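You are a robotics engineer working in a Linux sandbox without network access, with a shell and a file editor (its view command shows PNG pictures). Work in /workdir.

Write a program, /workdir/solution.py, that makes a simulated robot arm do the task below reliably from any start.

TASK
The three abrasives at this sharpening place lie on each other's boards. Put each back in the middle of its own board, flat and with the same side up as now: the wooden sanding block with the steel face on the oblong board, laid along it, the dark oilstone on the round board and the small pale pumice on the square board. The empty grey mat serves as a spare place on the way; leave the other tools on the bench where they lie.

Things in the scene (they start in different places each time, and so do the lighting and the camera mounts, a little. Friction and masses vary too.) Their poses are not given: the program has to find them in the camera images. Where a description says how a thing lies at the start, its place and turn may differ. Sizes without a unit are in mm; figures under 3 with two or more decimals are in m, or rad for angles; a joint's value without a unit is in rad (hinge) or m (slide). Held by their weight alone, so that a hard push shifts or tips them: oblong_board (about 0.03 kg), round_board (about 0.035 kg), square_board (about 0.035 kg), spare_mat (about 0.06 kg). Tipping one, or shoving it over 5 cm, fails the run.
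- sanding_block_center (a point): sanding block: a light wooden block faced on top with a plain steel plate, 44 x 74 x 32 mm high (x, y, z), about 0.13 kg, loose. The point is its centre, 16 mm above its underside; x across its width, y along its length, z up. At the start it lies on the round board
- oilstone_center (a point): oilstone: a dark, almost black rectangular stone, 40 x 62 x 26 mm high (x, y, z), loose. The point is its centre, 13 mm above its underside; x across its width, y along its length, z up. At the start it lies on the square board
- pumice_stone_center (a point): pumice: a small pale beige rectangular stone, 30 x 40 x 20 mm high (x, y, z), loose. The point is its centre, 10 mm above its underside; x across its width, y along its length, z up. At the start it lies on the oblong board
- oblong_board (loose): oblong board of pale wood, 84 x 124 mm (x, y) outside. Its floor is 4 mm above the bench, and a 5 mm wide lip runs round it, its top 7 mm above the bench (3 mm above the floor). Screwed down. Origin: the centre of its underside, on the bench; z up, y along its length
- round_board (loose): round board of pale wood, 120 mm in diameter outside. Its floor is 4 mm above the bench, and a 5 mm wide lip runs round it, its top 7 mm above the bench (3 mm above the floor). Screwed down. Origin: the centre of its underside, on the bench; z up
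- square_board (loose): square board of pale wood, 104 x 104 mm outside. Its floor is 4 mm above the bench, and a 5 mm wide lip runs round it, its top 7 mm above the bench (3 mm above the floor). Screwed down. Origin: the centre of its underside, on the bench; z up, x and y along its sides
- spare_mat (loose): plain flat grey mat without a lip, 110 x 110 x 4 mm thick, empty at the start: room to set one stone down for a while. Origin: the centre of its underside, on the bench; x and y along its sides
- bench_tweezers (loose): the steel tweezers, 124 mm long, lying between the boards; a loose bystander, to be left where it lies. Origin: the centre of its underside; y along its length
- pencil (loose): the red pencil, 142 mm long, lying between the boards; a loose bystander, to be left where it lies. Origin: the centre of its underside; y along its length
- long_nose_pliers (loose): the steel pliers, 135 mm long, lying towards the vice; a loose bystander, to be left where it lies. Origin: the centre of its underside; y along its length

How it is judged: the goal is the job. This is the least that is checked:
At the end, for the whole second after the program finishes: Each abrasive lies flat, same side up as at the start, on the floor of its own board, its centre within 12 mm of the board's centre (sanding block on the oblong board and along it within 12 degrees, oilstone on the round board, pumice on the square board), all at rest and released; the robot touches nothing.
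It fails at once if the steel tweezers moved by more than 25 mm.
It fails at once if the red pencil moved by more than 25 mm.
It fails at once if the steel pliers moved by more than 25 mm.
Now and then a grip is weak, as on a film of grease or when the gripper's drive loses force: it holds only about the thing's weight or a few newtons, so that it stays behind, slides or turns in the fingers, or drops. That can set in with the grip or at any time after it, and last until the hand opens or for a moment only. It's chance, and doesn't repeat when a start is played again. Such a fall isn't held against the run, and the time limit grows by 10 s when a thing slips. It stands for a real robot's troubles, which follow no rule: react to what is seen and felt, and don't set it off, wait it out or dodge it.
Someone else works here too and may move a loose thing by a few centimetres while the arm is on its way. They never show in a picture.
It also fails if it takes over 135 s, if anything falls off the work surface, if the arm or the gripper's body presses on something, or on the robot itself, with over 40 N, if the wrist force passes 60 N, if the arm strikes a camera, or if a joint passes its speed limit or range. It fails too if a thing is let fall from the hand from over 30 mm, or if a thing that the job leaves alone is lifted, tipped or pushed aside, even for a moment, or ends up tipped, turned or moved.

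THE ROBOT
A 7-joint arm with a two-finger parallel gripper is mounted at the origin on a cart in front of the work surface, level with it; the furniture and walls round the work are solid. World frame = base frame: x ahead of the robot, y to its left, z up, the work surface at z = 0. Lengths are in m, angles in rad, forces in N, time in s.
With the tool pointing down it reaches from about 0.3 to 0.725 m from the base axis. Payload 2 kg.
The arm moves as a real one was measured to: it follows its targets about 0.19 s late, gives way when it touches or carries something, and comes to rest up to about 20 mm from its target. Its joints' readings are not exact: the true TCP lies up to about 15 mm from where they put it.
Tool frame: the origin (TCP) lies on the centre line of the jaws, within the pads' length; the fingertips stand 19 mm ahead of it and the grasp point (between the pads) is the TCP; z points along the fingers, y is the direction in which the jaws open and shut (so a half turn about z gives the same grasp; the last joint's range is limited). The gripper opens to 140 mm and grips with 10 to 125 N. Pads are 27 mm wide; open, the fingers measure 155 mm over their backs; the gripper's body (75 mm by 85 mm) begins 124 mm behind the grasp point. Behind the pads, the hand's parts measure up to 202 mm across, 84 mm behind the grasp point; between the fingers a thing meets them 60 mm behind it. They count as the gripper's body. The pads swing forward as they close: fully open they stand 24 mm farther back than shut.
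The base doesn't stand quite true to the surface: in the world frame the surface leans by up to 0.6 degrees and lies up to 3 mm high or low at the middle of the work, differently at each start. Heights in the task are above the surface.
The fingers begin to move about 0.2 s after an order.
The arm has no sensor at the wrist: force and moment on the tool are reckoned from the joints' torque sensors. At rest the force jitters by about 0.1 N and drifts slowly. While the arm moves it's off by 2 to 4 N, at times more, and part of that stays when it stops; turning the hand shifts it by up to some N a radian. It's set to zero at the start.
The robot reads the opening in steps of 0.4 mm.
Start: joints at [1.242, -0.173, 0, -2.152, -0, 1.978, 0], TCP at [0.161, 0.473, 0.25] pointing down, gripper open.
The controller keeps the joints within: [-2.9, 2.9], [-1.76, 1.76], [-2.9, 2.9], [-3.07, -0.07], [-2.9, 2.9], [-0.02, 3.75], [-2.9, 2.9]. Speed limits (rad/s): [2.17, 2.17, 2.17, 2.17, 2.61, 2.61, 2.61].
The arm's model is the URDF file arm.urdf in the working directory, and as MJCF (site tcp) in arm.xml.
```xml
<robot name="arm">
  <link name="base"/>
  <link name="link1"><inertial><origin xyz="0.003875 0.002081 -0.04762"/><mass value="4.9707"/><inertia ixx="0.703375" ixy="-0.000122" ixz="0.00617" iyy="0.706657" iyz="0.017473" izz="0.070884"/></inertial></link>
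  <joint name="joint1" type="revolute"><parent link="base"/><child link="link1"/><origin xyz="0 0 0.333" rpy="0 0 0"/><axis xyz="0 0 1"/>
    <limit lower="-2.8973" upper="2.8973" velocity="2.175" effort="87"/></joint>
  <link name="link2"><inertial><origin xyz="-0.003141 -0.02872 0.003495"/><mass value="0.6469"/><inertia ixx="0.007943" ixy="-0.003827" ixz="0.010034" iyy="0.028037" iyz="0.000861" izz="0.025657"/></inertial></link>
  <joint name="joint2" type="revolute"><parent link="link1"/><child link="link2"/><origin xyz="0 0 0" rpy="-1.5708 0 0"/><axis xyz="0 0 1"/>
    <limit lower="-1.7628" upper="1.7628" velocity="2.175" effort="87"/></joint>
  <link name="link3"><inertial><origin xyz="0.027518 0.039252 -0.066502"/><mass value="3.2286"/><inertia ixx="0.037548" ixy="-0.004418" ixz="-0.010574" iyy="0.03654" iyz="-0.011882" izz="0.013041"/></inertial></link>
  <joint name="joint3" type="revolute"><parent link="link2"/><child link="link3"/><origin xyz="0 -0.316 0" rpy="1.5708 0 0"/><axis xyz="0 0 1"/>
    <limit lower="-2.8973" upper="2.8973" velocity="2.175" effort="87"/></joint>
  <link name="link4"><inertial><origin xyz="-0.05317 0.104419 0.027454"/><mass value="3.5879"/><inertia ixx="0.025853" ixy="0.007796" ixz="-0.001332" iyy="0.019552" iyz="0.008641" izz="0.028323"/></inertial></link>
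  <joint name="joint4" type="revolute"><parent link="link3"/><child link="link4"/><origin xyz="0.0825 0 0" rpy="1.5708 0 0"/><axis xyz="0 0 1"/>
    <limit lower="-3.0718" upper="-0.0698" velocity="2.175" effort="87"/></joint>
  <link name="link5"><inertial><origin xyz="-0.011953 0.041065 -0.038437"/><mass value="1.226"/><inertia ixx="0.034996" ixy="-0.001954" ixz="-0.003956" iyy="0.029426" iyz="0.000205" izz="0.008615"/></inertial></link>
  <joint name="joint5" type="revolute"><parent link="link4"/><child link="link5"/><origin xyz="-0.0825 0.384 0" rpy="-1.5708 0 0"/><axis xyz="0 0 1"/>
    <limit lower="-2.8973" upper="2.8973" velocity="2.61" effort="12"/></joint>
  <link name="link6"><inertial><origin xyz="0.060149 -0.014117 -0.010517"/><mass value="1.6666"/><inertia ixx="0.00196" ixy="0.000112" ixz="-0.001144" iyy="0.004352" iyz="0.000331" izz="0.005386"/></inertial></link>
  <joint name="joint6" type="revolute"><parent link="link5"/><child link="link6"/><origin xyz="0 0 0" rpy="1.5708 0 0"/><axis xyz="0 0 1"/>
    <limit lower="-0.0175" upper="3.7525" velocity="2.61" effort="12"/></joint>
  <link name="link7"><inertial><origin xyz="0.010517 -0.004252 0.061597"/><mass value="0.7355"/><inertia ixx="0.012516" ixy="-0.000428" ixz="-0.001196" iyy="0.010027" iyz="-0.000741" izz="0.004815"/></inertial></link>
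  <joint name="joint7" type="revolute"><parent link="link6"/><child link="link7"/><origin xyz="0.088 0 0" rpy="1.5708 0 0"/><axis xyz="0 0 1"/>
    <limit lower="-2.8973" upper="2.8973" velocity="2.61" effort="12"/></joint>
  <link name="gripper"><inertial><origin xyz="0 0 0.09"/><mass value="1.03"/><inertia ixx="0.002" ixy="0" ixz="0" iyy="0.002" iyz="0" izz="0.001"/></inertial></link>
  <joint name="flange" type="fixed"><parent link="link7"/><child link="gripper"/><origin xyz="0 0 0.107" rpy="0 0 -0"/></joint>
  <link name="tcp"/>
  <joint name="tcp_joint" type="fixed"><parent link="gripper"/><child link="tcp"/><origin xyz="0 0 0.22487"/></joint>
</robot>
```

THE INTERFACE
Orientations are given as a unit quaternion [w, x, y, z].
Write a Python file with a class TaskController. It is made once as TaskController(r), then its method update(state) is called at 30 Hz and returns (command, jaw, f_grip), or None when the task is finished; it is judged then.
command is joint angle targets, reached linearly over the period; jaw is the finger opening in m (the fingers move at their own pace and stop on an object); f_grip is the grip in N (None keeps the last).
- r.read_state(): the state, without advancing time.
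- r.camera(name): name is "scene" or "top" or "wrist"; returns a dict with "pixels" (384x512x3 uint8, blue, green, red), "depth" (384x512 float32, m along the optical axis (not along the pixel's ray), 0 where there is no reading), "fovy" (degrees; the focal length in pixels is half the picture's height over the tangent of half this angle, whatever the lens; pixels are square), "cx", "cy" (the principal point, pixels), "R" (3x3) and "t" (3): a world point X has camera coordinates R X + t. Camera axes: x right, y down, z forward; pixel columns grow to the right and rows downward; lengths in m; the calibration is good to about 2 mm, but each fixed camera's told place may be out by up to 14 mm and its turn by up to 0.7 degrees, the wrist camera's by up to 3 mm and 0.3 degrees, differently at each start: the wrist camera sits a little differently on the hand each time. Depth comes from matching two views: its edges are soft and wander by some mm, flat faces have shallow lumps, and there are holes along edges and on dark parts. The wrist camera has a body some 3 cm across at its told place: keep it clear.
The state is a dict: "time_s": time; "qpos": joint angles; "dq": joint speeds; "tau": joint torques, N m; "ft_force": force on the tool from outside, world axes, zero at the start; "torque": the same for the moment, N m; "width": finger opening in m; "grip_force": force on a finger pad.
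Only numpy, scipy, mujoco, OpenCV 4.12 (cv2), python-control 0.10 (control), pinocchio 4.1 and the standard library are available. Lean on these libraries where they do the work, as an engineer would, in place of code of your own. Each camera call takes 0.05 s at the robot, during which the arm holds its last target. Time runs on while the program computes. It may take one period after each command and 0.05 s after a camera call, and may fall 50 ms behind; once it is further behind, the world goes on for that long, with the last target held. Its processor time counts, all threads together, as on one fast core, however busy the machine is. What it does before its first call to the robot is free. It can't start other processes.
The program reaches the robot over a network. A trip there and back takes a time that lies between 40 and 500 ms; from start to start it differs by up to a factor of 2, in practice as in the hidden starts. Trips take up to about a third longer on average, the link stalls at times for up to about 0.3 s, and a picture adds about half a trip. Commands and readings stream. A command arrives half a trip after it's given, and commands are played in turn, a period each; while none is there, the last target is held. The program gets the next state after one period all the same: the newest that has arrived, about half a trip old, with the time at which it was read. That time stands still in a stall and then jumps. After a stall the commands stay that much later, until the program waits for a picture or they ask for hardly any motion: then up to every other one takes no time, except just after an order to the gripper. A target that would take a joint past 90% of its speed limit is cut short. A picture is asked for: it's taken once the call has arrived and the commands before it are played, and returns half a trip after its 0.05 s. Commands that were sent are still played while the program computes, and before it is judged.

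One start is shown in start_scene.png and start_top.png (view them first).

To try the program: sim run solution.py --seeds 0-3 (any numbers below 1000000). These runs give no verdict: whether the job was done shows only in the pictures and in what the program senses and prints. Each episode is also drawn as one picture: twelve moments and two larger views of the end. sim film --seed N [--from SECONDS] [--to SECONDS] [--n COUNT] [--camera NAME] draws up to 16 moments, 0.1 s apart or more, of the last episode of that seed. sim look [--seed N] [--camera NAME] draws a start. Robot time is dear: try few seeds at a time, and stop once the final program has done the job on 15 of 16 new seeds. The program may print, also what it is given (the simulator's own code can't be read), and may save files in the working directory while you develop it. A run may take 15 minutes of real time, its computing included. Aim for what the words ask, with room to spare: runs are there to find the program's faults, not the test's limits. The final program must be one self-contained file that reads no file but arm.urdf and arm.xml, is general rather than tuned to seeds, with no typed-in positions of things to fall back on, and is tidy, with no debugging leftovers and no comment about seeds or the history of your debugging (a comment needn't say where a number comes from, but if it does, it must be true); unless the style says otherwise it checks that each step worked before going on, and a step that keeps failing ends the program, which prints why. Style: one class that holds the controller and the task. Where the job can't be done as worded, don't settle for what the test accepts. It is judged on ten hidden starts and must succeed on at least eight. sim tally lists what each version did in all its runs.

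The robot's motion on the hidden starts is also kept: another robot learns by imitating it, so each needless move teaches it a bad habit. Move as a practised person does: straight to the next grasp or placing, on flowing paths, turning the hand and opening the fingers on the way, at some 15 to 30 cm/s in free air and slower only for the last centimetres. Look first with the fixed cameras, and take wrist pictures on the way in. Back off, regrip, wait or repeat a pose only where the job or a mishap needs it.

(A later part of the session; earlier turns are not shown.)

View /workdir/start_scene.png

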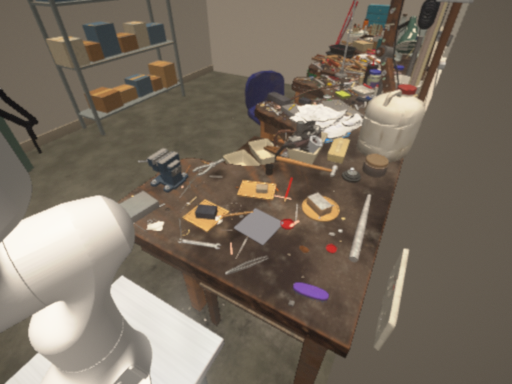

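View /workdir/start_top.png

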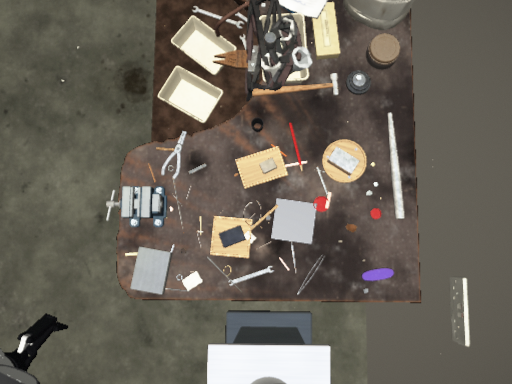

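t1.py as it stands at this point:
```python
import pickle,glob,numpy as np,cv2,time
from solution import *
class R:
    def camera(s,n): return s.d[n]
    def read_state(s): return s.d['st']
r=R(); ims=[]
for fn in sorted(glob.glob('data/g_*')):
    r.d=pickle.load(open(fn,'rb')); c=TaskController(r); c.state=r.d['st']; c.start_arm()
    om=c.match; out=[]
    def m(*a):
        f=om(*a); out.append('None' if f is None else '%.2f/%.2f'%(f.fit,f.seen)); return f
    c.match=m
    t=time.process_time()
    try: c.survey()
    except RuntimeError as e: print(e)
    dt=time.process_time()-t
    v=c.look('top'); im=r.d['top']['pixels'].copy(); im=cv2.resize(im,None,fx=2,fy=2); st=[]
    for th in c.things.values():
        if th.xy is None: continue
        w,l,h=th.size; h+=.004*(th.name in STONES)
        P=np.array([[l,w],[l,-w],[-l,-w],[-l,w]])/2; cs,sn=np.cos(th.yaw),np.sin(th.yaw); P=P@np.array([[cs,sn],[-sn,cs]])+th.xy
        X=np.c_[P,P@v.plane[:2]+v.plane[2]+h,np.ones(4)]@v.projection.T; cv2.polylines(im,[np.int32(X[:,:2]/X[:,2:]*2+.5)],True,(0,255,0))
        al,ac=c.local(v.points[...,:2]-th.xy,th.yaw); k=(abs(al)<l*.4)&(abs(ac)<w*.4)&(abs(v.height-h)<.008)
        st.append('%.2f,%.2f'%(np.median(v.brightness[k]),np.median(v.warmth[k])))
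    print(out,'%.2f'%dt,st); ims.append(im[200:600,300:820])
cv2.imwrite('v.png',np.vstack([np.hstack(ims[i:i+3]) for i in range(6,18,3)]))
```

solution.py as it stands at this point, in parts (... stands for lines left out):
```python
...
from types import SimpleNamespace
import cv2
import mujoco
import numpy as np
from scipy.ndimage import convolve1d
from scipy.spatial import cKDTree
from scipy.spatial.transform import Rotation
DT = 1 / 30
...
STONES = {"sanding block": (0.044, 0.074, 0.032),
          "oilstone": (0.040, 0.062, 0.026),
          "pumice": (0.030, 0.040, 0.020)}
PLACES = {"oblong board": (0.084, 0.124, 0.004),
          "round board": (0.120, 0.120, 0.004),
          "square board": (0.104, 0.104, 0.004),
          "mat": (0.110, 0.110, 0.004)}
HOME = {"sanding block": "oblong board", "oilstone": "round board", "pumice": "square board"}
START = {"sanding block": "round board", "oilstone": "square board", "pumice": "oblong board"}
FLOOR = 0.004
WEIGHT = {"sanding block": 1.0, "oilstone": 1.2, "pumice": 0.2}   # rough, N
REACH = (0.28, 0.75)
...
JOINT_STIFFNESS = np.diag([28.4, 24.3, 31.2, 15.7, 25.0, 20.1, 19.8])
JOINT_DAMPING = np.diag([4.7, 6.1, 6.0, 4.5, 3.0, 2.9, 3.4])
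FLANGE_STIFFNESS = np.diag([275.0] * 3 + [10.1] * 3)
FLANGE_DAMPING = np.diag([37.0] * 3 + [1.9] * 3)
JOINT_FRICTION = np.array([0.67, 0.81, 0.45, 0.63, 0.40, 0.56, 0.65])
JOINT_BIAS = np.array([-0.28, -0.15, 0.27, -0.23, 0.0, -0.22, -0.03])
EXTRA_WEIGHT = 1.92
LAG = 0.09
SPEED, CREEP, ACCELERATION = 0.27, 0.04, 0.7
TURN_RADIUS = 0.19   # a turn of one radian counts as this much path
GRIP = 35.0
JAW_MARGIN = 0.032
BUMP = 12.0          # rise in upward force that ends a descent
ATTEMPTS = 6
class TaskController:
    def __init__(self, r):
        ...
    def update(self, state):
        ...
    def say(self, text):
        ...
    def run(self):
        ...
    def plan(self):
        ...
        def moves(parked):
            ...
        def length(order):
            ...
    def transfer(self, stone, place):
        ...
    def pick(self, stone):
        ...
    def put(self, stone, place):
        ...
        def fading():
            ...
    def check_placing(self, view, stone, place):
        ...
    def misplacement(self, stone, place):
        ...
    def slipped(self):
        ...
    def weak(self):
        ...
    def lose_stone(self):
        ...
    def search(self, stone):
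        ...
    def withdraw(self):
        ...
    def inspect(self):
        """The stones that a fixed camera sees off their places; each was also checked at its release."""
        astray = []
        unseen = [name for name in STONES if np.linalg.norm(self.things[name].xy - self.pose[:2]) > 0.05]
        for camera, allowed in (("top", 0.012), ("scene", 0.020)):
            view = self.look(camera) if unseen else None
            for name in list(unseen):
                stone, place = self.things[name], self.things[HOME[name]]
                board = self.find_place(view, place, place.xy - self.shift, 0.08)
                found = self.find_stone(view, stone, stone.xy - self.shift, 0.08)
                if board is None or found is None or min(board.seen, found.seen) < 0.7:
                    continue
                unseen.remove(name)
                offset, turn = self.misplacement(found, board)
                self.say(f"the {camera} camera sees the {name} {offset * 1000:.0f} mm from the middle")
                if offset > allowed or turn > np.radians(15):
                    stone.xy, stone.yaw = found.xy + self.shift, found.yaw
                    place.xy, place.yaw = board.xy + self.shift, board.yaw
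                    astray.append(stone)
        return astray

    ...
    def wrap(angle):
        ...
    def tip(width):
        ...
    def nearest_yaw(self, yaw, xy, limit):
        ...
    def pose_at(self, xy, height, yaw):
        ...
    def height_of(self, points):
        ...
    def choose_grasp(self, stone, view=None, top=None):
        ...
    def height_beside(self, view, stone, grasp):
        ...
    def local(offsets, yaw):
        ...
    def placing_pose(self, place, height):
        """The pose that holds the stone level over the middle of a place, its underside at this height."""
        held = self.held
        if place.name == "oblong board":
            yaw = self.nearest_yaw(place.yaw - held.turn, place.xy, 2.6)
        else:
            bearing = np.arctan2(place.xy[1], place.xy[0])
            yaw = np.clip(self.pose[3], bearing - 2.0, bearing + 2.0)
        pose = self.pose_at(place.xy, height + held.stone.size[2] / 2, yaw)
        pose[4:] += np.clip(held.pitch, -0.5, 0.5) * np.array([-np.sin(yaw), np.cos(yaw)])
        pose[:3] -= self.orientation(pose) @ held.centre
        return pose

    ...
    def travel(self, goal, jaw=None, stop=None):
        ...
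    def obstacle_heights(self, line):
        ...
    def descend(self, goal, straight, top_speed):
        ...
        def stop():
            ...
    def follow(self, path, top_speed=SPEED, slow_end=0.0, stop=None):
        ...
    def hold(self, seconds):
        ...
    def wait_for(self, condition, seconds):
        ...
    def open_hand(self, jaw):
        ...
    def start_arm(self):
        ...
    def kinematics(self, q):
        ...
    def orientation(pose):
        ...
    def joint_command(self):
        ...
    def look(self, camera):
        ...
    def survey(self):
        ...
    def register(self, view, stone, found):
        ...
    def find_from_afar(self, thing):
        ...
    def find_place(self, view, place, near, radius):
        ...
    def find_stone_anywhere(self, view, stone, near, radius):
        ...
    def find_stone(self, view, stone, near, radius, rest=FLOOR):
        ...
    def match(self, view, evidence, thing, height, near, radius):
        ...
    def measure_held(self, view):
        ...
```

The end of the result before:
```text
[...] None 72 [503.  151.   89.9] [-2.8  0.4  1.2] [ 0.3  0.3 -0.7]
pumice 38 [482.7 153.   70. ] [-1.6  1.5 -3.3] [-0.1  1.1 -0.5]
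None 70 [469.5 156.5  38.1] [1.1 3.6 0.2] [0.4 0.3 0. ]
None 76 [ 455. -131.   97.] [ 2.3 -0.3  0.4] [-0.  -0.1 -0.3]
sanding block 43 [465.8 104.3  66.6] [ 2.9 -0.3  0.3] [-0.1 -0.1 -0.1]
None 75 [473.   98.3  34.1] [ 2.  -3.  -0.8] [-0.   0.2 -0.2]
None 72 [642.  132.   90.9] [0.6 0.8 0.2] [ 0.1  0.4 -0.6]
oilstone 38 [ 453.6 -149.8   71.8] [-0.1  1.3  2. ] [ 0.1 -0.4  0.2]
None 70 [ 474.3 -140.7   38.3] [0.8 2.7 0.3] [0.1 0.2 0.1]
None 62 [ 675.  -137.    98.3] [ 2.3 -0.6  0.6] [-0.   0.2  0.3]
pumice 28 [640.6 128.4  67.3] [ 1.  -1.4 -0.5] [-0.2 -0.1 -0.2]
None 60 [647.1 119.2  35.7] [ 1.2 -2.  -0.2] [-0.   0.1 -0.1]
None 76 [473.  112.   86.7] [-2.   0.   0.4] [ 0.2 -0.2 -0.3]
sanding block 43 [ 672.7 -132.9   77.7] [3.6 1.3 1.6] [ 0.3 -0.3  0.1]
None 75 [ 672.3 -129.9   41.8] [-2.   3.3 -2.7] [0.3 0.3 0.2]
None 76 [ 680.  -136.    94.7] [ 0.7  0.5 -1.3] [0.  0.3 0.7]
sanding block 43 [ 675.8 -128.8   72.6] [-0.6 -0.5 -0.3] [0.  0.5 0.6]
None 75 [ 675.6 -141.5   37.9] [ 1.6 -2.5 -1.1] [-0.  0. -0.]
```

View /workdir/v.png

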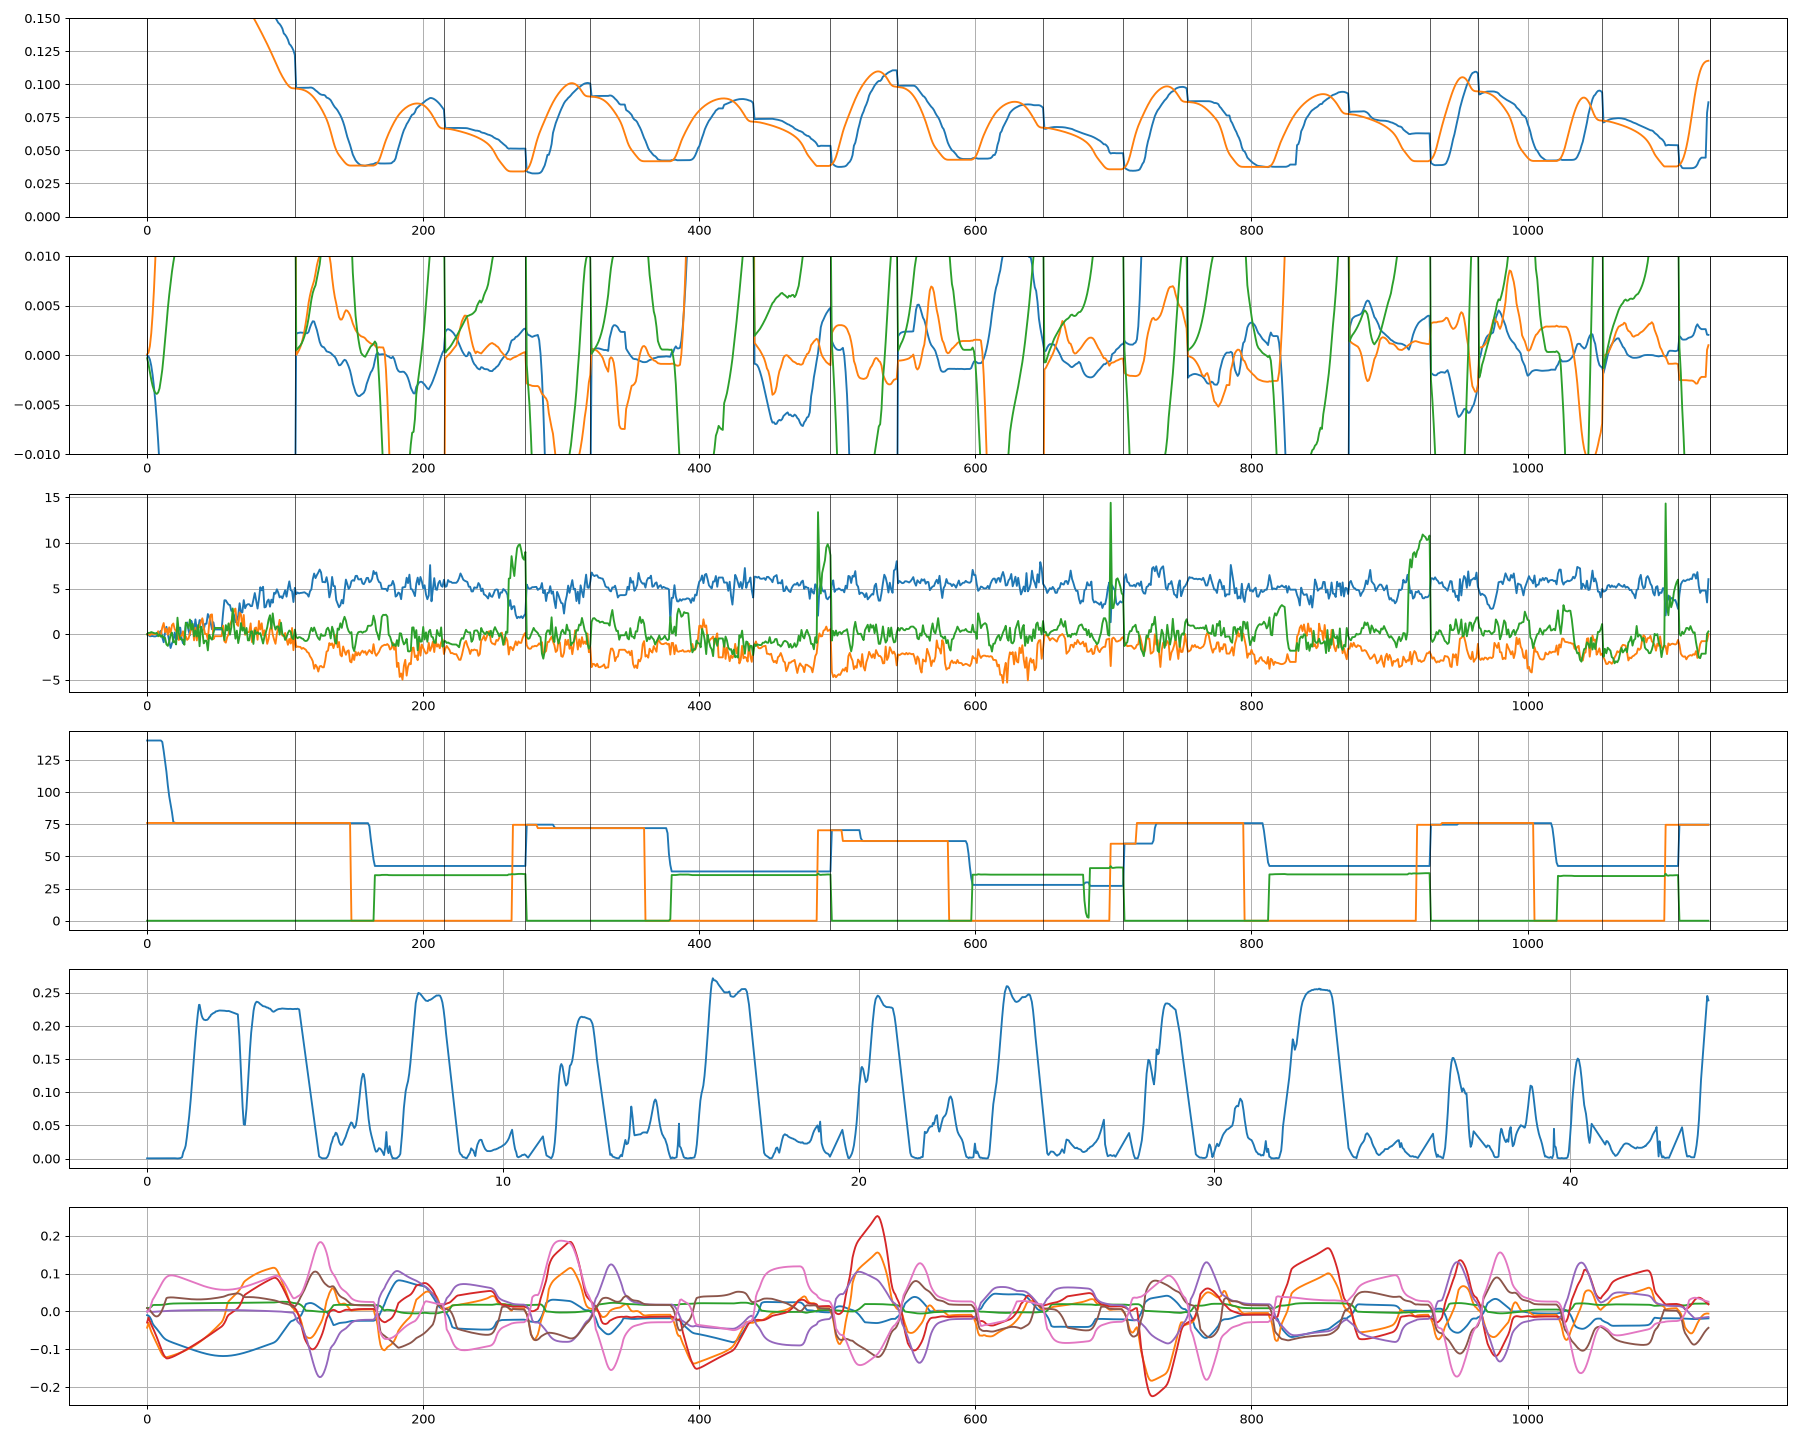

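```bash
cd /workdir; sed -i 's/pose\[4:\] += np.clip(held.pitch/pose[4:] -= np.clip(held.pitch/; s/("scene", 0.020)/("scene", 0.014)/; s/("top", 0.012)/("top", 0.011)/' solution.py; cat solution.py wrap.py inj2.py > dev.py; sim run dev.py --seeds 18 > o.txt; grep -v "match" o.txt; cat solution.py
```

```text
seed 18: ran (51.94 s, 0.48 s of it while the program computed)
  peaks (forces smoothed over 0.04 s; joint_speed as a share of its limit): {'wrist_N': 5.98, 'joint_speed': 0.53}
  printed:
       TILT -0.3
       held None [ 0.   0.  14.6] [-15.    0.5  19.6] 17.5 42.6
    [  7.4 s] sanding block: slipped from the hand
       TILT 0.3
       held None [0.  0.  9.4] [ 0.2 -0.3 12.2] -17.1 42.6
    [ 15.1 s] sanding block on the mat: 4.0 mm from the middle, turned 0.0 deg, leaning 0.0 deg
       TILT -0.3
       held None [ 0.   0.  14.3] [-7.5 -0.4 11. ] 17.2 38.3
    [ 23.6 s] oilstone on the round board: 21.8 mm from the middle, turned 0.0 deg, leaning 3.3 deg
       TILT 0.3
       held None [ 0.   0.  19.4] [ 0.9 -0.5 22.8] -17.5 27.5
    [ 31.8 s] pumice on the square board: 4.1 mm from the middle, turned 0.0 deg, leaning 0.1 deg
       TILT -0.3
       held None [ 0.   0.  16.3] [-8.8 -0.5 13.6] 17.2 42.6
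    [ 40.1 s] sanding block on the oblong board: 7.0 mm from the middle, turned 3.0 deg, leaning 0.1 deg
    [ 41.5 s] the scene camera sees the oilstone 19 mm from the middle
    [ 41.5 s] the scene camera sees the pumice 1 mm from the middle
       TILT 0.3
       held None [ 0.   0.  15.1] [ 0.9 -0.7 21.9] -21.6 37.9
    [ 49.3 s] oilstone on the round board: 5.1 mm from the middle, turned 0.0 deg, leaning 0.1 deg
    [ 50.4 s] the top camera sees the sanding block 5 mm from the middle
    [ 50.4 s] the top camera sees the pumice 6 mm from the middle
    [ 50.4 s] all three abrasives lie on their own boards
    log 1799223614668138165
seed 18 drawn, picture: /workdir/pics/film_40_18.png
1 run
"""Put three abrasives back on their own boards, using the mat as a spare place.

The top camera finds the layout. One wrist picture on the way in fixes each grasp
and each placing relative to the hand, and one at the release checks the result.
A pose of the hand is (x, y, z, yaw, tilt about x, tilt about y).
"""
from types import SimpleNamespace

import cv2
import mujoco
import numpy as np
from scipy.ndimage import convolve1d
from scipy.spatial import cKDTree
from scipy.spatial.transform import Rotation

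DT = 1 / 30

# Sizes from the task: width, length, height.
STONES = {"sanding block": (0.044, 0.074, 0.032),
          "oilstone": (0.040, 0.062, 0.026),
          "pumice": (0.030, 0.040, 0.020)}
PLACES = {"oblong board": (0.084, 0.124, 0.004),
          "round board": (0.120, 0.120, 0.004),
          "square board": (0.104, 0.104, 0.004),
          "mat": (0.110, 0.110, 0.004)}
HOME = {"sanding block": "oblong board", "oilstone": "round board", "pumice": "square board"}
START = {"sanding block": "round board", "oilstone": "square board", "pumice": "oblong board"}
FLOOR = 0.004
WEIGHT = {"sanding block": 1.0, "oilstone": 1.2, "pumice": 0.2}   # rough, N
REACH = (0.28, 0.75)

# Impedance and friction model of the arm, fitted to recorded motion.
JOINT_STIFFNESS = np.diag([28.4, 24.3, 31.2, 15.7, 25.0, 20.1, 19.8])
JOINT_DAMPING = np.diag([4.7, 6.1, 6.0, 4.5, 3.0, 2.9, 3.4])
FLANGE_STIFFNESS = np.diag([275.0] * 3 + [10.1] * 3)
FLANGE_DAMPING = np.diag([37.0] * 3 + [1.9] * 3)
JOINT_FRICTION = np.array([0.67, 0.81, 0.45, 0.63, 0.40, 0.56, 0.65])
JOINT_BIAS = np.array([-0.28, -0.15, 0.27, -0.23, 0.0, -0.22, -0.03])
EXTRA_WEIGHT = 1.92
LAG = 0.09

SPEED, CREEP, ACCELERATION = 0.27, 0.04, 0.7
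TURN_RADIUS = 0.19   # a turn of one radian counts as this much path
GRIP = 35.0
JAW_MARGIN = 0.032
BUMP = 12.0          # rise in upward force that ends a descent
ATTEMPTS = 6


class TaskController:
    def __init__(self, r):
        cv2.setNumThreads(1)
        self.robot = r
        self.model = mujoco.MjModel.from_xml_path("arm.xml")
        self.data = mujoco.MjData(self.model)
        self.things = {name: SimpleNamespace(name=name, size=size, xy=None, yaw=0.0)
                       for name, size in {**STONES, **PLACES}.items()}
        self.bench = np.zeros(3)   # the bench's plane, z = a x + b y + c
        self.shift = None          # from the top camera's frame to the arm's
        self.held = None           # the stone in the hand and how it sits there
        self.dropped = False
        self.script = self.run()

    def update(self, state):
        self.state = state
        if self.held and not self.slipped():
            position, rotation, _ = self.kinematics(state["qpos"])
            self.held.stone.xy = position[:2]
            self.held.stone.yaw = np.arctan2(rotation[1, 0], rotation[0, 0]) + self.held.turn
        try:
            next(self.script)
        except StopIteration:
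            return None
        except RuntimeError as error:
            self.say(f"giving up: {error}")
            return None
        return self.joint_command(), self.jaw, GRIP

    def say(self, text):
        print(f"[{self.state['time_s']:5.1f} s] {text}")

    # ------------------------------------------------------------------ the task

    def run(self):
        self.start_arm()
        self.survey()
        for stone, place in self.plan():
            yield from self.transfer(stone, place)
        for _ in range(ATTEMPTS):
            yield from self.withdraw()
            astray = self.inspect()
            if not astray:
                self.say("all three abrasives lie on their own boards")
                return
            for stone in astray:
                yield from self.transfer(stone, self.things[HOME[stone.name]])
        raise RuntimeError("the abrasives do not stay on their boards")

    def plan(self):
        """The shortest of the three orders that park one stone on the mat."""
        owner = {board: stone for stone, board in HOME.items()}

        def moves(parked):
            second = owner[START[parked]]
            third = owner[START[second]]
            names = [(parked, "mat")] + [(s, HOME[s]) for s in (second, third, parked)]
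            return [(self.things[s], self.things[p]) for s, p in names]

        def length(order):
            route = [self.pose[:2]] + [thing.xy for move in order for thing in move]
            route[-2] = self.things["mat"].xy
            return np.linalg.norm(np.diff(route, axis=0), axis=1).sum()

        return min(map(moves, STONES), key=length)

    def transfer(self, stone, place):
        for _ in range(ATTEMPTS):
            trouble = None if self.held else (yield from self.pick(stone))
            trouble = trouble or (yield from self.put(stone, place))
            if not trouble:
                return
            self.say(f"{stone.name}: {trouble}")
        raise RuntimeError(f"could not bring the {stone.name} to the {place.name}")

    def pick(self, stone):
        """Grasp a stone. Returns what went wrong, or None."""
        grasp = self.choose_grasp(stone)
        tips = 0.085 if self.shift is None or self.dropped else 0.070
        yield from self.travel(self.pose_at(stone.xy, tips + self.tip(grasp.jaw), grasp.yaw), grasp.jaw)
        view = self.look("wrist")
        found = self.find_stone_anywhere(view, stone, stone.xy, 0.09)
        if found is None:
            yield from self.search(stone)
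            return "not where it was expected"
        if self.shift is None:
            self.register(view, stone, found)
        stone.xy, stone.yaw = found.xy, found.yaw
        if found.seen < 0.7:
            return "partly hidden by a finger"

        grasp = self.choose_grasp(stone, view, found.top)
        self.jaw = grasp.jaw
        goal = self.pose_at(stone.xy, grasp.tips + self.tip(grasp.width), grasp.yaw)
        if not (yield from self.descend(goal, found.top + 0.006 - grasp.tips, SPEED)):
            return "the fingers met something on the way down"
        self.jaw = 0.0
        yield from self.wait_for(lambda: not self.weak() or self.state["width"] < grasp.width - 0.008, 1.5)
        if self.weak() or abs(self.state["width"] - grasp.width) > 0.006:
            yield from self.open_hand(grasp.jaw)
            return "no firm grip"
        hand = self.height_of(self.kinematics(self.state["qpos"])[0])
        self.dropped = False
        self.held = SimpleNamespace(
            stone=stone, width=self.state["width"], length=grasp.length, turn=stone.yaw - grasp.yaw,
            centre=np.array([0.0, 0.0, hand - found.top + stone.size[2] / 2]), pitch=0.0)
        return None

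    def put(self, stone, place):
        """Carry the held stone to the middle of a place. Returns what went wrong, or None."""
        held, origin = self.held, self.pose[:2].copy()

        def fading():
            return self.weak() and np.linalg.norm(self.pose[:2] - origin) < 0.06

        # A grip that fades at lift-off may have left the stone behind: look before going farther.
        for stop in (lambda: self.slipped() or fading(), self.slipped):
            arrived = yield from self.travel(self.placing_pose(place, 0.035), stop=stop)
            view = None if self.slipped() else self.look("wrist")
            if self.slipped():
                return self.lose_stone()
            self.measure_held(view)
            if arrived:
                break
        found = self.find_place(view, place, place.xy, 0.07)
        if found is None:
            if not self.find_from_afar(place):
                raise RuntimeError(f"cannot see the {place.name}")
            return f"the {place.name} is not where it was expected"
        place.xy, place.yaw = found.xy, found.yaw

        # Whether it ends at the floor's height or by touch, the descent leaves the stone supported.
        yield from self.descend(self.placing_pose(place, FLOOR - 0.001), 0.012, 0.11)
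        if self.slipped():
            return self.lose_stone()
        self.held = None
        stone.xy, stone.yaw = place.xy, self.pose[3] + held.turn
        self.jaw = held.width + JAW_MARGIN
        yield from self.hold(0.3)
        view = self.look("wrist")
        yield from self.open_hand(self.jaw)
        return self.check_placing(view, stone, place)

    def check_placing(self, view, stone, place):
        found = self.find_stone(view, stone, stone.xy, 0.05)
        if found is None:
            return "not seen after the release"
        stone.xy, stone.yaw = found.xy, found.yaw
        board = self.find_place(view, place, place.xy, 0.05)
        if board is not None:
            place.xy, place.yaw = board.xy, board.yaw
        offset, turn = self.misplacement(stone, place)
        self.say(f"{stone.name} on the {place.name}: {offset * 1000:.1f} mm from the middle, "
                 f"turned {np.degrees(turn):.1f} deg, leaning {np.degrees(found.lean):.1f} deg")
        if place.name == "mat":
            return "beside the mat" if offset > 0.04 else None
        if offset > 0.008 or turn > np.radians(7) or found.lean > np.radians(4):
            return "badly placed"
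        return None

    def misplacement(self, stone, place):
        turn = abs(self.wrap(stone.yaw - place.yaw)) if place.name == "oblong board" else 0.0
        return np.linalg.norm(stone.xy - place.xy), turn

    def slipped(self):
        return self.held is not None and self.state["width"] < self.held.width - 0.008

    def weak(self):
        return self.state["grip_force"] < GRIP / 2

    def lose_stone(self):
        self.held, self.dropped = None, True
        return "slipped from the hand"

    def search(self, stone):
        """Look for a stone with the fixed cameras, then with the wrist camera from higher up."""
        if self.find_from_afar(stone):
            return
        yield from self.travel(self.pose_at(self.pose[:2], 0.2, self.pose[3]), 0.14)
        found = self.find_stone_anywhere(self.look("wrist"), stone, stone.xy, 0.2)
        if found is not None:
            stone.xy, stone.yaw = found.xy, found.yaw
        elif not self.find_from_afar(stone):
            raise RuntimeError(f"cannot see the {stone.name} lying flat with its top up")

    def withdraw(self):
        goal = self.pose.copy()
        goal[2] += 0.08
        yield from self.follow(np.linspace(self.pose, goal, 30))

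    def inspect(self):
        """The stones that a fixed camera sees off their places; each was also checked at its release."""
        astray = []
        unseen = [name for name in STONES if np.linalg.norm(self.things[name].xy - self.pose[:2]) > 0.05]
        for camera, allowed in (("top", 0.011), ("scene", 0.014)):
            view = self.look(camera) if unseen else None
            for name in list(unseen):
                stone, place = self.things[name], self.things[HOME[name]]
                board = self.find_place(view, place, place.xy - self.shift, 0.08)
                found = self.find_stone(view, stone, stone.xy - self.shift, 0.08)
                if board is None or found is None or min(board.seen, found.seen) < 0.7:
                    continue
                unseen.remove(name)
                offset, turn = self.misplacement(found, board)
                self.say(f"the {camera} camera sees the {name} {offset * 1000:.0f} mm from the middle")
                if offset > allowed or turn > np.radians(15):
                    stone.xy, stone.yaw = found.xy + self.shift, found.yaw
                    place.xy, place.yaw = board.xy + self.shift, board.yaw
                    astray.append(stone)
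        return astray

    # ------------------------------------------------------- grasps and placings

    @staticmethod
    def wrap(angle):
        return (angle + np.pi / 2) % np.pi - np.pi / 2

    @staticmethod
    def tip(width):
        """How far the fingertips stand ahead of the TCP at this opening."""
        return 0.019 - 0.024 * (width / 0.140) ** 2

    def nearest_yaw(self, yaw, xy, limit):
        """Of the half turns of yaw, the one nearest the hand's that the last joint can take at xy."""
        bearing = np.arctan2(xy[1], xy[0])
        options = bearing + self.wrap(yaw - bearing) + np.pi * np.array([-1, 0, 1])
        options = options[abs(options - bearing) < limit]
        return options[np.argmin(abs(options - self.pose[3]))]

    def pose_at(self, xy, height, yaw):
        """The pose square to the bench at this height above it."""
        a, b, c = self.bench
        return np.array([xy[0], xy[1], a * xy[0] + b * xy[1] + c + height, yaw, b, -a])

    def height_of(self, points):
        return points[..., 2] - points[..., :2] @ self.bench[:2] - self.bench[2]

    def choose_grasp(self, stone, view=None, top=None):
        """Across the stone or along it, whichever turns the hand less and has room for the fingers."""
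        options = []
        for turn, width, length in ((0, *stone.size[:2]), (np.pi / 2, *stone.size[1::-1])):
            yaw = self.nearest_yaw(stone.yaw + turn, stone.xy, 2.1 if view is None else 2.6)
            grasp = SimpleNamespace(yaw=yaw, width=width, length=length, jaw=width + JAW_MARGIN,
                                    cost=abs(yaw - self.pose[3]) + 80 * max(width - 0.04, 0))
            if view is not None:
                lowest = max(top - stone.size[2] + 0.006, 0.010)
                grasp.tips = max(lowest, self.height_beside(view, stone, grasp) + 0.003)
< truncated lines 326-409 >
...stop=None):
        """Run along a path of poses with smooth speed; brake along it once stop() holds."""
        steps = np.diff(path, axis=0) * [1, 1, 1, TURN_RADIUS, 0.4, 0.4]
        ds = np.linalg.norm(steps, axis=1)
        keep = ds > 1e-7
        if not keep.any():
            return True
        path, steps, ds = path[np.r_[True, keep]], steps[keep], ds[keep]
        s = np.r_[0, np.cumsum(ds)]
        bend = np.linalg.norm(np.diff(steps / ds[:, None], axis=0), axis=1) / ds[1:]
        speed = np.r_[0, np.clip(np.sqrt(1.5 * ACCELERATION / (bend + 1e-6)), CREEP, top_speed), 0]
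        speed = np.where(s > s[-1] - slow_end, np.minimum(speed, CREEP), speed)
        speed = np.sqrt(np.min(speed ** 2 + 2 * ACCELERATION * abs(s[:, None] - s), axis=1))
        time = np.r_[0, np.cumsum(2 * ds / np.maximum(speed[1:] + speed[:-1], 1e-3))]
        progress = np.interp(np.arange(0, time[-1] + 2 * DT, DT), time, s)
        progress = convolve1d(progress, np.array([1, 2, 3, 2, 1]) / 9, mode="nearest")
        done, step, stopping = 0.0, 0.0, False
        for target in progress:
            stopping = stopping or (stop is not None and stop())
            step = min(step - 2 * ACCELERATION * DT ** 2, target - done) if stopping else target - done
            if stopping and step <= 0:
                break
            done += step
            self.pose = np.array([np.interp(done, s, column) for column in path.T])
            yield
        return not stopping

    def hold(self, seconds):
        for _ in range(round(seconds / DT)):
            yield

    def wait_for(self, condition, seconds):
        for _ in range(round(seconds / DT)):
            if condition():
                return True
            yield
        return False

    def open_hand(self, jaw):
        self.jaw = jaw
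        if not (yield from self.wait_for(lambda: self.state["width"] > jaw - 0.015, 2.0)):
            raise RuntimeError("the hand does not open")

    # ------------------------------------------------------------------- the arm

    def start_arm(self):
        """Start from the pose at rest, which also tells where the wrist camera sits on the hand."""
        self.q_goal = np.array(self.state["qpos"])
        self.q, self.dq, self.sliding = self.q_goal.copy(), np.zeros(7), np.zeros(7)
        position, rotation, _ = self.kinematics(self.q)
        yaw = np.arctan2(rotation[1, 0], rotation[0, 0])
        self.pose = np.r_[position, yaw, 0.0, 0.0]
        self.jaw = self.state["width"]
        shot = self.robot.camera("wrist")
        self.mount = np.array(shot["R"]) @ rotation, np.array(shot["R"]) @ position + shot["t"]

    def kinematics(self, q):
        self.data.qpos[:] = q
        mujoco.mj_kinematics(self.model, self.data)
        mujoco.mj_comPos(self.model, self.data)
        jacobian = np.zeros((6, 7))
        mujoco.mj_jacSite(self.model, self.data, jacobian[:3], jacobian[3:], 0)
        return self.data.site_xpos[0].copy(), self.data.site_xmat[0].reshape(3, 3).copy(), jacobian

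    @staticmethod
    def orientation(pose):
        down = Rotation.from_euler("xz", [np.pi, pose[3]])
        return (Rotation.from_rotvec([pose[4], pose[5], 0]) * down).as_matrix()

    def joint_command(self):
        """Joint targets that bring the soft arm along the wanted poses despite its drag and friction."""
        wanted = self.orientation(self.pose)
        for _ in range(2):
            position, rotation, jacobian = self.kinematics(self.q_goal)
            turn = Rotation.from_matrix(wanted @ rotation.T).as_rotvec()
            error = np.r_[self.pose[:3] - position, turn, -self.q_goal[2]]
            self.q_goal = self.q_goal + np.linalg.solve(np.vstack([jacobian, np.eye(7)[2]]), error)
        dq = (self.q_goal - self.q) / (LAG + DT)
        ddq, self.dq = (dq - self.dq) / DT, dq
        self.q = self.q + dq * DT
        self.sliding = np.clip(self.sliding + dq * DT / 0.003, -1, 1)

        jacobian = self.kinematics(self.q)[2]
        flange, inertial = np.zeros((6, 7)), np.zeros(7)
        mujoco.mj_jacBody(self.model, self.data, flange[:3], flange[3:], self.model.body("gripper").id)
        mujoco.mj_forward(self.model, self.data)
        mujoco.mj_mulM(self.model, self.data, inertial, ddq)
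        weight = EXTRA_WEIGHT + (WEIGHT[self.held.stone.name] if self.held else 0.0)
        torque = (inertial + (JOINT_DAMPING + flange.T @ FLANGE_DAMPING @ flange) @ dq
                  + JOINT_FRICTION * self.sliding + JOINT_BIAS + weight * jacobian[2])
        command = self.q + np.linalg.solve(JOINT_STIFFNESS + flange.T @ FLANGE_STIFFNESS @ flange, torque)
        low, high = self.model.jnt_range.T
        return np.clip(command, low + 0.03, high - 0.03)

    # -------------------------------------------------------------------- vision

    def look(self, camera):
        """Take a picture; give each pixel a place, a height above the bench and a colour class."""
        shot = self.robot.camera(camera)
        self.state = self.robot.read_state()
        depth, rotation, t = shot["depth"], np.array(shot["R"]), np.array(shot["t"])
        rows, columns = depth.shape
        f = rows / 2 / np.tan(np.radians(shot["fovy"]) / 2)
        intrinsics = np.array([[f, 0, shot["cx"]], [0, f, shot["cy"]], [0, 0, 1]])
        u, v = np.meshgrid(np.arange(columns, dtype=np.float32), np.arange(rows, dtype=np.float32))
        unproject = np.c_[rotation.T @ np.linalg.inv(intrinsics), -rotation.T @ t]
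        points = cv2.transform(cv2.merge([u * depth, v * depth, depth]), unproject)
        points[depth == 0] = np.nan
        blue, green, red = cv2.split(shot["pixels"].astype(np.float32) + 5)
        grey, warmth = (blue + green + red) / 3, (green - blue) / (green + blue)

        sample, shade = points[::5, ::5].reshape(-1, 3), grey[::5, ::5].ravel()
        radius = np.hypot(sample[:, 0], sample[:, 1])
        bench = (abs(sample[:, 2]) < 0.035) & (radius > REACH[0]) & (radius < REACH[1]) & (sample[:, 0] > 0.25)
        if bench.sum() < 100:
            raise RuntimeError(f"the {camera} camera does not see the bench")
        bench &= shade <= np.percentile(shade[bench], 60)
        basis, z = np.c_[sample[bench, :2], np.ones(bench.sum())], sample[bench, 2]
        plane = np.array([0, 0, np.median(z)])
        for _ in range(6):
            residual = abs(z - basis @ plane)
            close = residual < 3 * np.median(residual)
            plane = np.linalg.lstsq(basis[close], z[close], rcond=None)[0]
        height = cv2.transform(points, np.array([[-plane[0], -plane[1], 1, -plane[2]]]))
        if camera == "wrist":
            self.bench = plane
        else:
            valid = (depth > 0).astype(np.float32)
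            smooth = cv2.blur(np.nan_to_num(height), (3, 3)) / np.maximum(cv2.blur(valid, (3, 3)), 1e-3)
            height = np.where(depth > 0, smooth, np.nan)
        return SimpleNamespace(
            close=camera == "wrist", points=points, height=height, plane=plane, rotation=rotation,
            centre=-rotation.T @ t, projection=intrinsics @ np.c_[rotation, t],
            brightness=np.log2(grey / np.median(shade[bench])),
            warmth=warmth - np.median(warmth[::5, ::5].ravel()[bench]))

    def survey(self):
        """Find the boards, the mat, the stones and the tall clutter with the top camera."""
        view = self.look("top")
        middle = np.array([np.mean(REACH), 0.0])
        for name in [*PLACES, *STONES]:
            thing = self.things[name]
            if name in PLACES:
                found = self.find_place(view, thing, middle, 0.33)
            else:
                found = self.find_stone(view, thing, self.things[START[name]].xy, 0.05)
            if found is None:
                raise RuntimeError(f"cannot see the {name}")
            thing.xy, thing.yaw = found.xy, found.yaw
        clutter = np.dstack([view.points[..., :2], view.height])[::2, ::2].reshape(-1, 3)
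        keep = (clutter[:, 2] > 0.014) & (clutter[:, 2] < 0.2) & (clutter[:, 0] > REACH[0])
        for name in STONES:
            keep &= np.linalg.norm(clutter[:, :2] - self.things[name].xy, axis=1) > 0.055
        self.clutter = clutter[keep]

    def register(self, view, stone, found):
        """Bring the survey into the arm's frame, by the stone or its board, whichever was moved less."""
        board = self.things[START[stone.name]]
        pairs = ((found, stone), (self.find_place(view, board, board.xy, 0.07), board))
        self.shift = min((new.xy - old.xy for new, old in pairs if new is not None), key=np.linalg.norm)
        self.clutter[:, :2] += self.shift
        for thing in self.things.values():
            thing.xy = thing.xy + self.shift

    def find_from_afar(self, thing):
        """Update a thing's pose from the first fixed camera that sees it well."""
        shift = np.zeros(2) if self.shift is None else self.shift
        find = self.find_stone if thing.name in STONES else self.find_place
        for camera in ("top", "scene"):
            found = find(self.look(camera), thing, thing.xy - shift, 0.2)
            if found is not None and found.seen > 0.6 and found.fit > 0.65:
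                thing.xy, thing.yaw = found.xy + shift, found.yaw
                return True
        return False

    def find_place(self, view, place, near, radius):
        """A board is bright and warm in colour, the mat bright and grey; both stand a little proud."""
        evidence = np.clip((view.brightness - 0.65) / 0.2, -1, 1)
        if view.close:
            evidence = (evidence + np.clip((view.height - 0.002) / 0.0015, -1, 1)) / 2
        warm = np.clip((view.warmth - 0.035) / 0.02, -1, 1)
        evidence = np.minimum(evidence, -warm if place.name == "mat" else warm)
        evidence[view.height < -0.012] = -1
        evidence[~(view.height < (0.010 if view.close else 0.013))] = 0
        return self.match(view, evidence, place, 0.005, near, radius)

    def find_stone_anywhere(self, view, stone, near, radius):
        """A sure match for a stone in a wrist picture, also if it has come to lie on something higher."""
        for rest in (FLOOR, 0.016, 0.028, 0.038):
            found = self.find_stone(view, stone, near, radius, rest)
            if found is not None and found.fit > 0.78:
                return found
        return None

    def find_stone(self, view, stone, near, radius, rest=FLOOR):
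        """A stone is a face of the right outline, shade and height. Also gives that height and its lean."""
        top = stone.size[2] + rest
        evidence = np.clip((view.height - top + 0.007) / 0.002, -1, 1)
        evidence[(view.brightness < 0.6) != (stone.name == "oilstone")] = -1
        evidence[~(view.height < top + 0.010)] = 0
        # The evidence takes in the upper rim of the sides, so the outline lies a little below the top.
        found = self.match(view, evidence, stone, top - 0.005, near, radius)
        if found is not None:
            along, across = self.local(view.points[..., :2] - found.xy, found.yaw)
            face = ((abs(along) < stone.size[1] / 2 - 0.005) & (abs(across) < stone.size[0] / 2 - 0.005)
                    & (evidence > 0))
            if face.sum() < 10:
                return None
            basis = np.c_[along[face], across[face], np.ones(face.sum())]
            *slope, found.top = np.linalg.lstsq(basis, view.height[face], rcond=None)[0]
            found.lean = np.arctan(np.hypot(*slope))
        return found

    def match(self, view, evidence, thing, height, near, radius):
        """Fit a thing's outline to evidence (1 on it, -1 off it, 0 hidden), first coarsely, then finely."""
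        width, length = thing.size[:2]
        round_ = thing.name == "round board"
        a, b, c = view.plane
        xy, yaws = near, np.radians(np.arange(0, 180 if width != length else 90, 7.5))
        for cell, reach in ((0.003, radius), (0.001, 0.006)):
            half = int((np.hypot(width, length) / 2 + 0.010) / cell)
            span = half + int(reach / cell)
            x0, y0 = xy - span * cell
            to_world = np.array([[cell, 0, x0], [0, cell, y0],
                                 [a * cell, b * cell, a * x0 + b * y0 + c + height], [0, 0, 1]])
            flat = cv2.warpPerspective(evidence, view.projection @ to_world, (2 * span + 1,) * 2,
                                       flags=cv2.INTER_LINEAR | cv2.WARP_INVERSE_MAP)
            axis = np.arange(-half, half + 1) * cell
            grid = np.stack(np.meshgrid(axis, axis), -1)
            best = None
            for yaw in yaws[:1] if round_ else yaws:
                along, across = self.local(grid, yaw)
                edge = (np.hypot(along, across) - width / 2 if round_ else
                        np.maximum(abs(along) - length / 2, abs(across) - width / 2))
                inside = np.clip(-edge / cell, 0, 1) * (edge > -0.016)
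                outside = np.clip(edge / cell, 0, 1) * (edge < 0.008)
                kernel = ((inside / inside.sum() - outside / outside.sum()) / 2).astype(np.float32)
                _, score, _, corner = cv2.minMaxLoc(cv2.matchTemplate(flat, kernel, cv2.TM_CCORR))
                if best is None or score > best[0]:
                    best = score, yaw, corner, kernel
            score, yaw, (i, j), kernel = best
            xy = np.array([x0, y0]) + (np.array([i, j]) + half) * cell
            yaws = yaw + np.radians(np.arange(-6, 6.1, 1.5))
        seen = abs(kernel)[flat[j:j + len(kernel), i:i + len(kernel)] != 0].sum()
        if seen < 0.25 or score < 0.45 * seen:
            return None
        return SimpleNamespace(name=thing.name, xy=xy, yaw=yaw, seen=seen, fit=score / seen)

    def measure_held(self, view):
        """Update how the stone sits between the fingers from its top face, if that can be seen."""
        held = self.held
        rotation, t = self.mount
        seen = view.points[::2, ::2][view.height[::2, ::2] > 0.02]
        x, y, z = (((seen - view.centre) @ view.rotation.T - t) @ rotation).T
        near = (abs(y) < held.width / 2 + 0.006) & (abs(x) < 0.07) & (abs(z) < 0.045)
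        between = near & (abs(y) < held.width / 2 - 0.007)
        if between.sum() < 60:
            return
        face = between & (abs(x - np.median(x[between])) < held.length / 3)
        for _ in range(3):
            if face.sum() < 30:
                return
            slope, offset = np.polyfit(x[face], z[face], 1)
            level = abs(z - slope * x - offset) < 0.003
            face = between & level
        if face.sum() < 30:
            return
        middle = np.mean(np.percentile(x[face], [2, 98]))
        side = np.mean(np.percentile(y[near & level & (x < middle)], [5, 95]))
        held.pitch = np.arctan(slope)
        depth = held.stone.size[2] / 2
        held.centre = np.array([middle - depth * np.sin(held.pitch), side,
                                slope * middle + offset + depth * np.cos(held.pitch)])
```

```bash
cd /workdir; python3 - <<'E'
s=open('solution.py').read()
def rep(a,b):
    global s
    assert s.count(a)==1,a
    s=s.replace(a,b)
rep("view.warmth - 0.035","view.warmth - 0.025")
rep("# Impedance and friction model of the arm, fitted to recorded motion.","# Impedance and friction model of the arm, fitted to recorded motion (joint 5's values are guessed).")
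rep("EXTRA_WEIGHT = 1.92\nLAG = 0.09","EXTRA_WEIGHT = 1.92  # at the TCP, beyond what the arm compensates itself\nLAG = 0.09           # time constant that smooths the wanted motion")
rep("self.dropped = False\n        self.script","self.dropped = False       # a stone has slipped and may lie anyhow\n        self.script")
rep("a height above the bench and a colour class","a height above the bench and its colour against the bench's")
open('solution.py','w').write(s)
E
python3 t1.py | cut -c1-100 | head -20
cat > t4.py <<'E'
import pickle,glob,numpy as np,collections
from solution import *
class R:
    def camera(s,n): return s.x
    def read_state(s): return {}
r=R(); c=TaskController(r); S=collections.defaultdict(list)
for fn in sorted(glob.glob('data/r_*')):
    log,pics=pickle.load(open(fn,'rb'))
    for k,n,x,b in pics[2:]:
        if n!='wrist': continue
        th,held,pose=pickle.loads(b); r.x=x; v=c.look(n)
        for t in th.values():
            if np.linalg.norm(t.xy-pose[:2])>.03 or (held and t.name in STONES): continue
            f=(c.find_stone if t.name in STONES else c.find_place)(v,t,t.xy,.06)
            if f is None: print('none',fn,k,t.name); continue
            al,ac=c.local(v.points[...,:2]-f.xy,f.yaw); h=t.size[2]+.004*(t.name in STONES)
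            m=(abs(al)<t.size[1]*.4)&(abs(ac)<t.size[0]*.4)&(abs(v.height-h)<.005)
            S[t.name].append((f.fit,f.seen,np.median(v.brightness[m]),np.median(v.warmth[m])))
for n,a in S.items(): a=np.array(a); print(n,len(a),np.nanmin(a,0).round(2),np.nanmax(a,0).round(2))
E
python3 t4.py
```

```text
['0.88/0.97', '0.88/1.00', '0.89/0.99', '0.85/1.00', '0.71/1.00', '0.86/1.00', '0.87/1.00'] 0.20 ['1
['0.87/1.00', '0.85/1.00', '0.85/0.99', '0.89/1.00', '0.86/1.00', '0.86/1.00', '0.88/1.00'] 0.19 ['1
['0.90/1.00', '0.80/1.00', '0.84/0.97', '0.91/1.00', '0.80/1.00', '0.92/1.00', '0.85/1.00'] 0.16 ['1
['0.80/1.00', '0.86/0.99', '0.86/1.00', '0.91/1.00', '0.74/1.00', '0.71/1.00', '0.87/1.00'] 0.19 ['1
['0.90/1.00', '0.89/1.00', '0.87/0.99', '0.89/1.00', '0.76/1.00', '0.88/1.00', '0.89/1.00'] 0.17 ['1
['0.85/1.00', '0.87/0.98', '0.85/0.99', '0.87/1.00', '0.75/1.00', '0.86/1.00', '0.87/1.00'] 0.17 ['1
['0.87/0.99', '0.88/0.98', '0.81/0.99', '0.90/1.00', '0.80/1.00', '0.78/1.00', '0.84/1.00'] 0.15 ['1
['0.88/1.00', '0.89/0.99', '0.84/0.96', '0.86/1.00', '0.81/1.00', '0.85/1.00', '0.88/1.00'] 0.14 ['1
['0.89/0.98', '0.87/0.99', '0.84/1.00', '0.84/1.00', '0.73/1.00', '0.86/1.00', '0.89/1.00'] 0.13 ['1
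['0.88/1.00', '0.85/0.99', '0.86/0.96', '0.91/1.00', '0.66/1.00', '0.90/1.00', '0.79/1.00'] 0.13 ['1
['0.88/1.00', '0.88/0.99', '0.81/1.00', '0.94/1.00', '0.70/1.00', '0.78/1.00', '0.75/1.00'] 0.14 ['1
['0.87/0.99', '0.87/0.98', '0.86/1.00', '0.88/1.00', '0.89/1.00', '0.85/1.00', '0.87/1.00'] 0.14 ['1
['0.88/1.00', '0.84/1.00', '0.85/1.00', '0.86/1.00', '0.79/1.00', '0.87/1.00', '0.77/1.00'] 0.13 ['1
['0.87/1.00', '0.86/0.97', '0.88/0.99', '0.85/1.00', '0.82/1.00', '0.82/1.00', '0.85/1.00'] 0.15 ['1
['0.85/1.00', '0.88/0.98', '0.87/0.97', '0.91/1.00', '0.76/1.00', '0.92/1.00', '0.85/1.00'] 0.17 ['1
['0.90/1.00', '0.88/0.98', '0.87/1.00', '0.94/1.00', '0.82/1.00', '0.80/1.00', '0.86/1.00'] 0.17 ['1
['0.87/1.00', '0.89/0.98', '0.88/1.00', '0.90/1.00', '0.75/1.00', '0.79/1.00', '0.73/1.00'] 0.16 ['1
['0.90/0.99', '0.88/0.97', '0.87/0.99', '0.81/1.00', '0.74/1.00', '0.88/1.00', '0.89/1.00'] 0.17 ['1
sanding block 58 [ 0.87  0.73  1.08 -0.06] [ 0.98  1.    1.53 -0.03]
round board 65 [0.81 0.57 0.84 0.1 ] [0.94 0.9  1.38 0.16]
mat 69 [ 0.81  0.51  0.88 -0.09] [ 0.93  0.93  1.39 -0.02]
oilstone 71 [ 0.88  0.64 -0.1  -0.1 ] [ 0.99  1.    0.37 -0.06]
square board 62 [0.88 0.61 0.85 0.1 ] [0.97 0.95 1.3  0.16]
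pumice 60 [0.95 0.95 0.91 0.  ] [0.99 1.   1.27 0.04]
oblong board 67 [0.87 0.46 0.95 0.1 ] [0.96 0.98 1.47 0.16]
```

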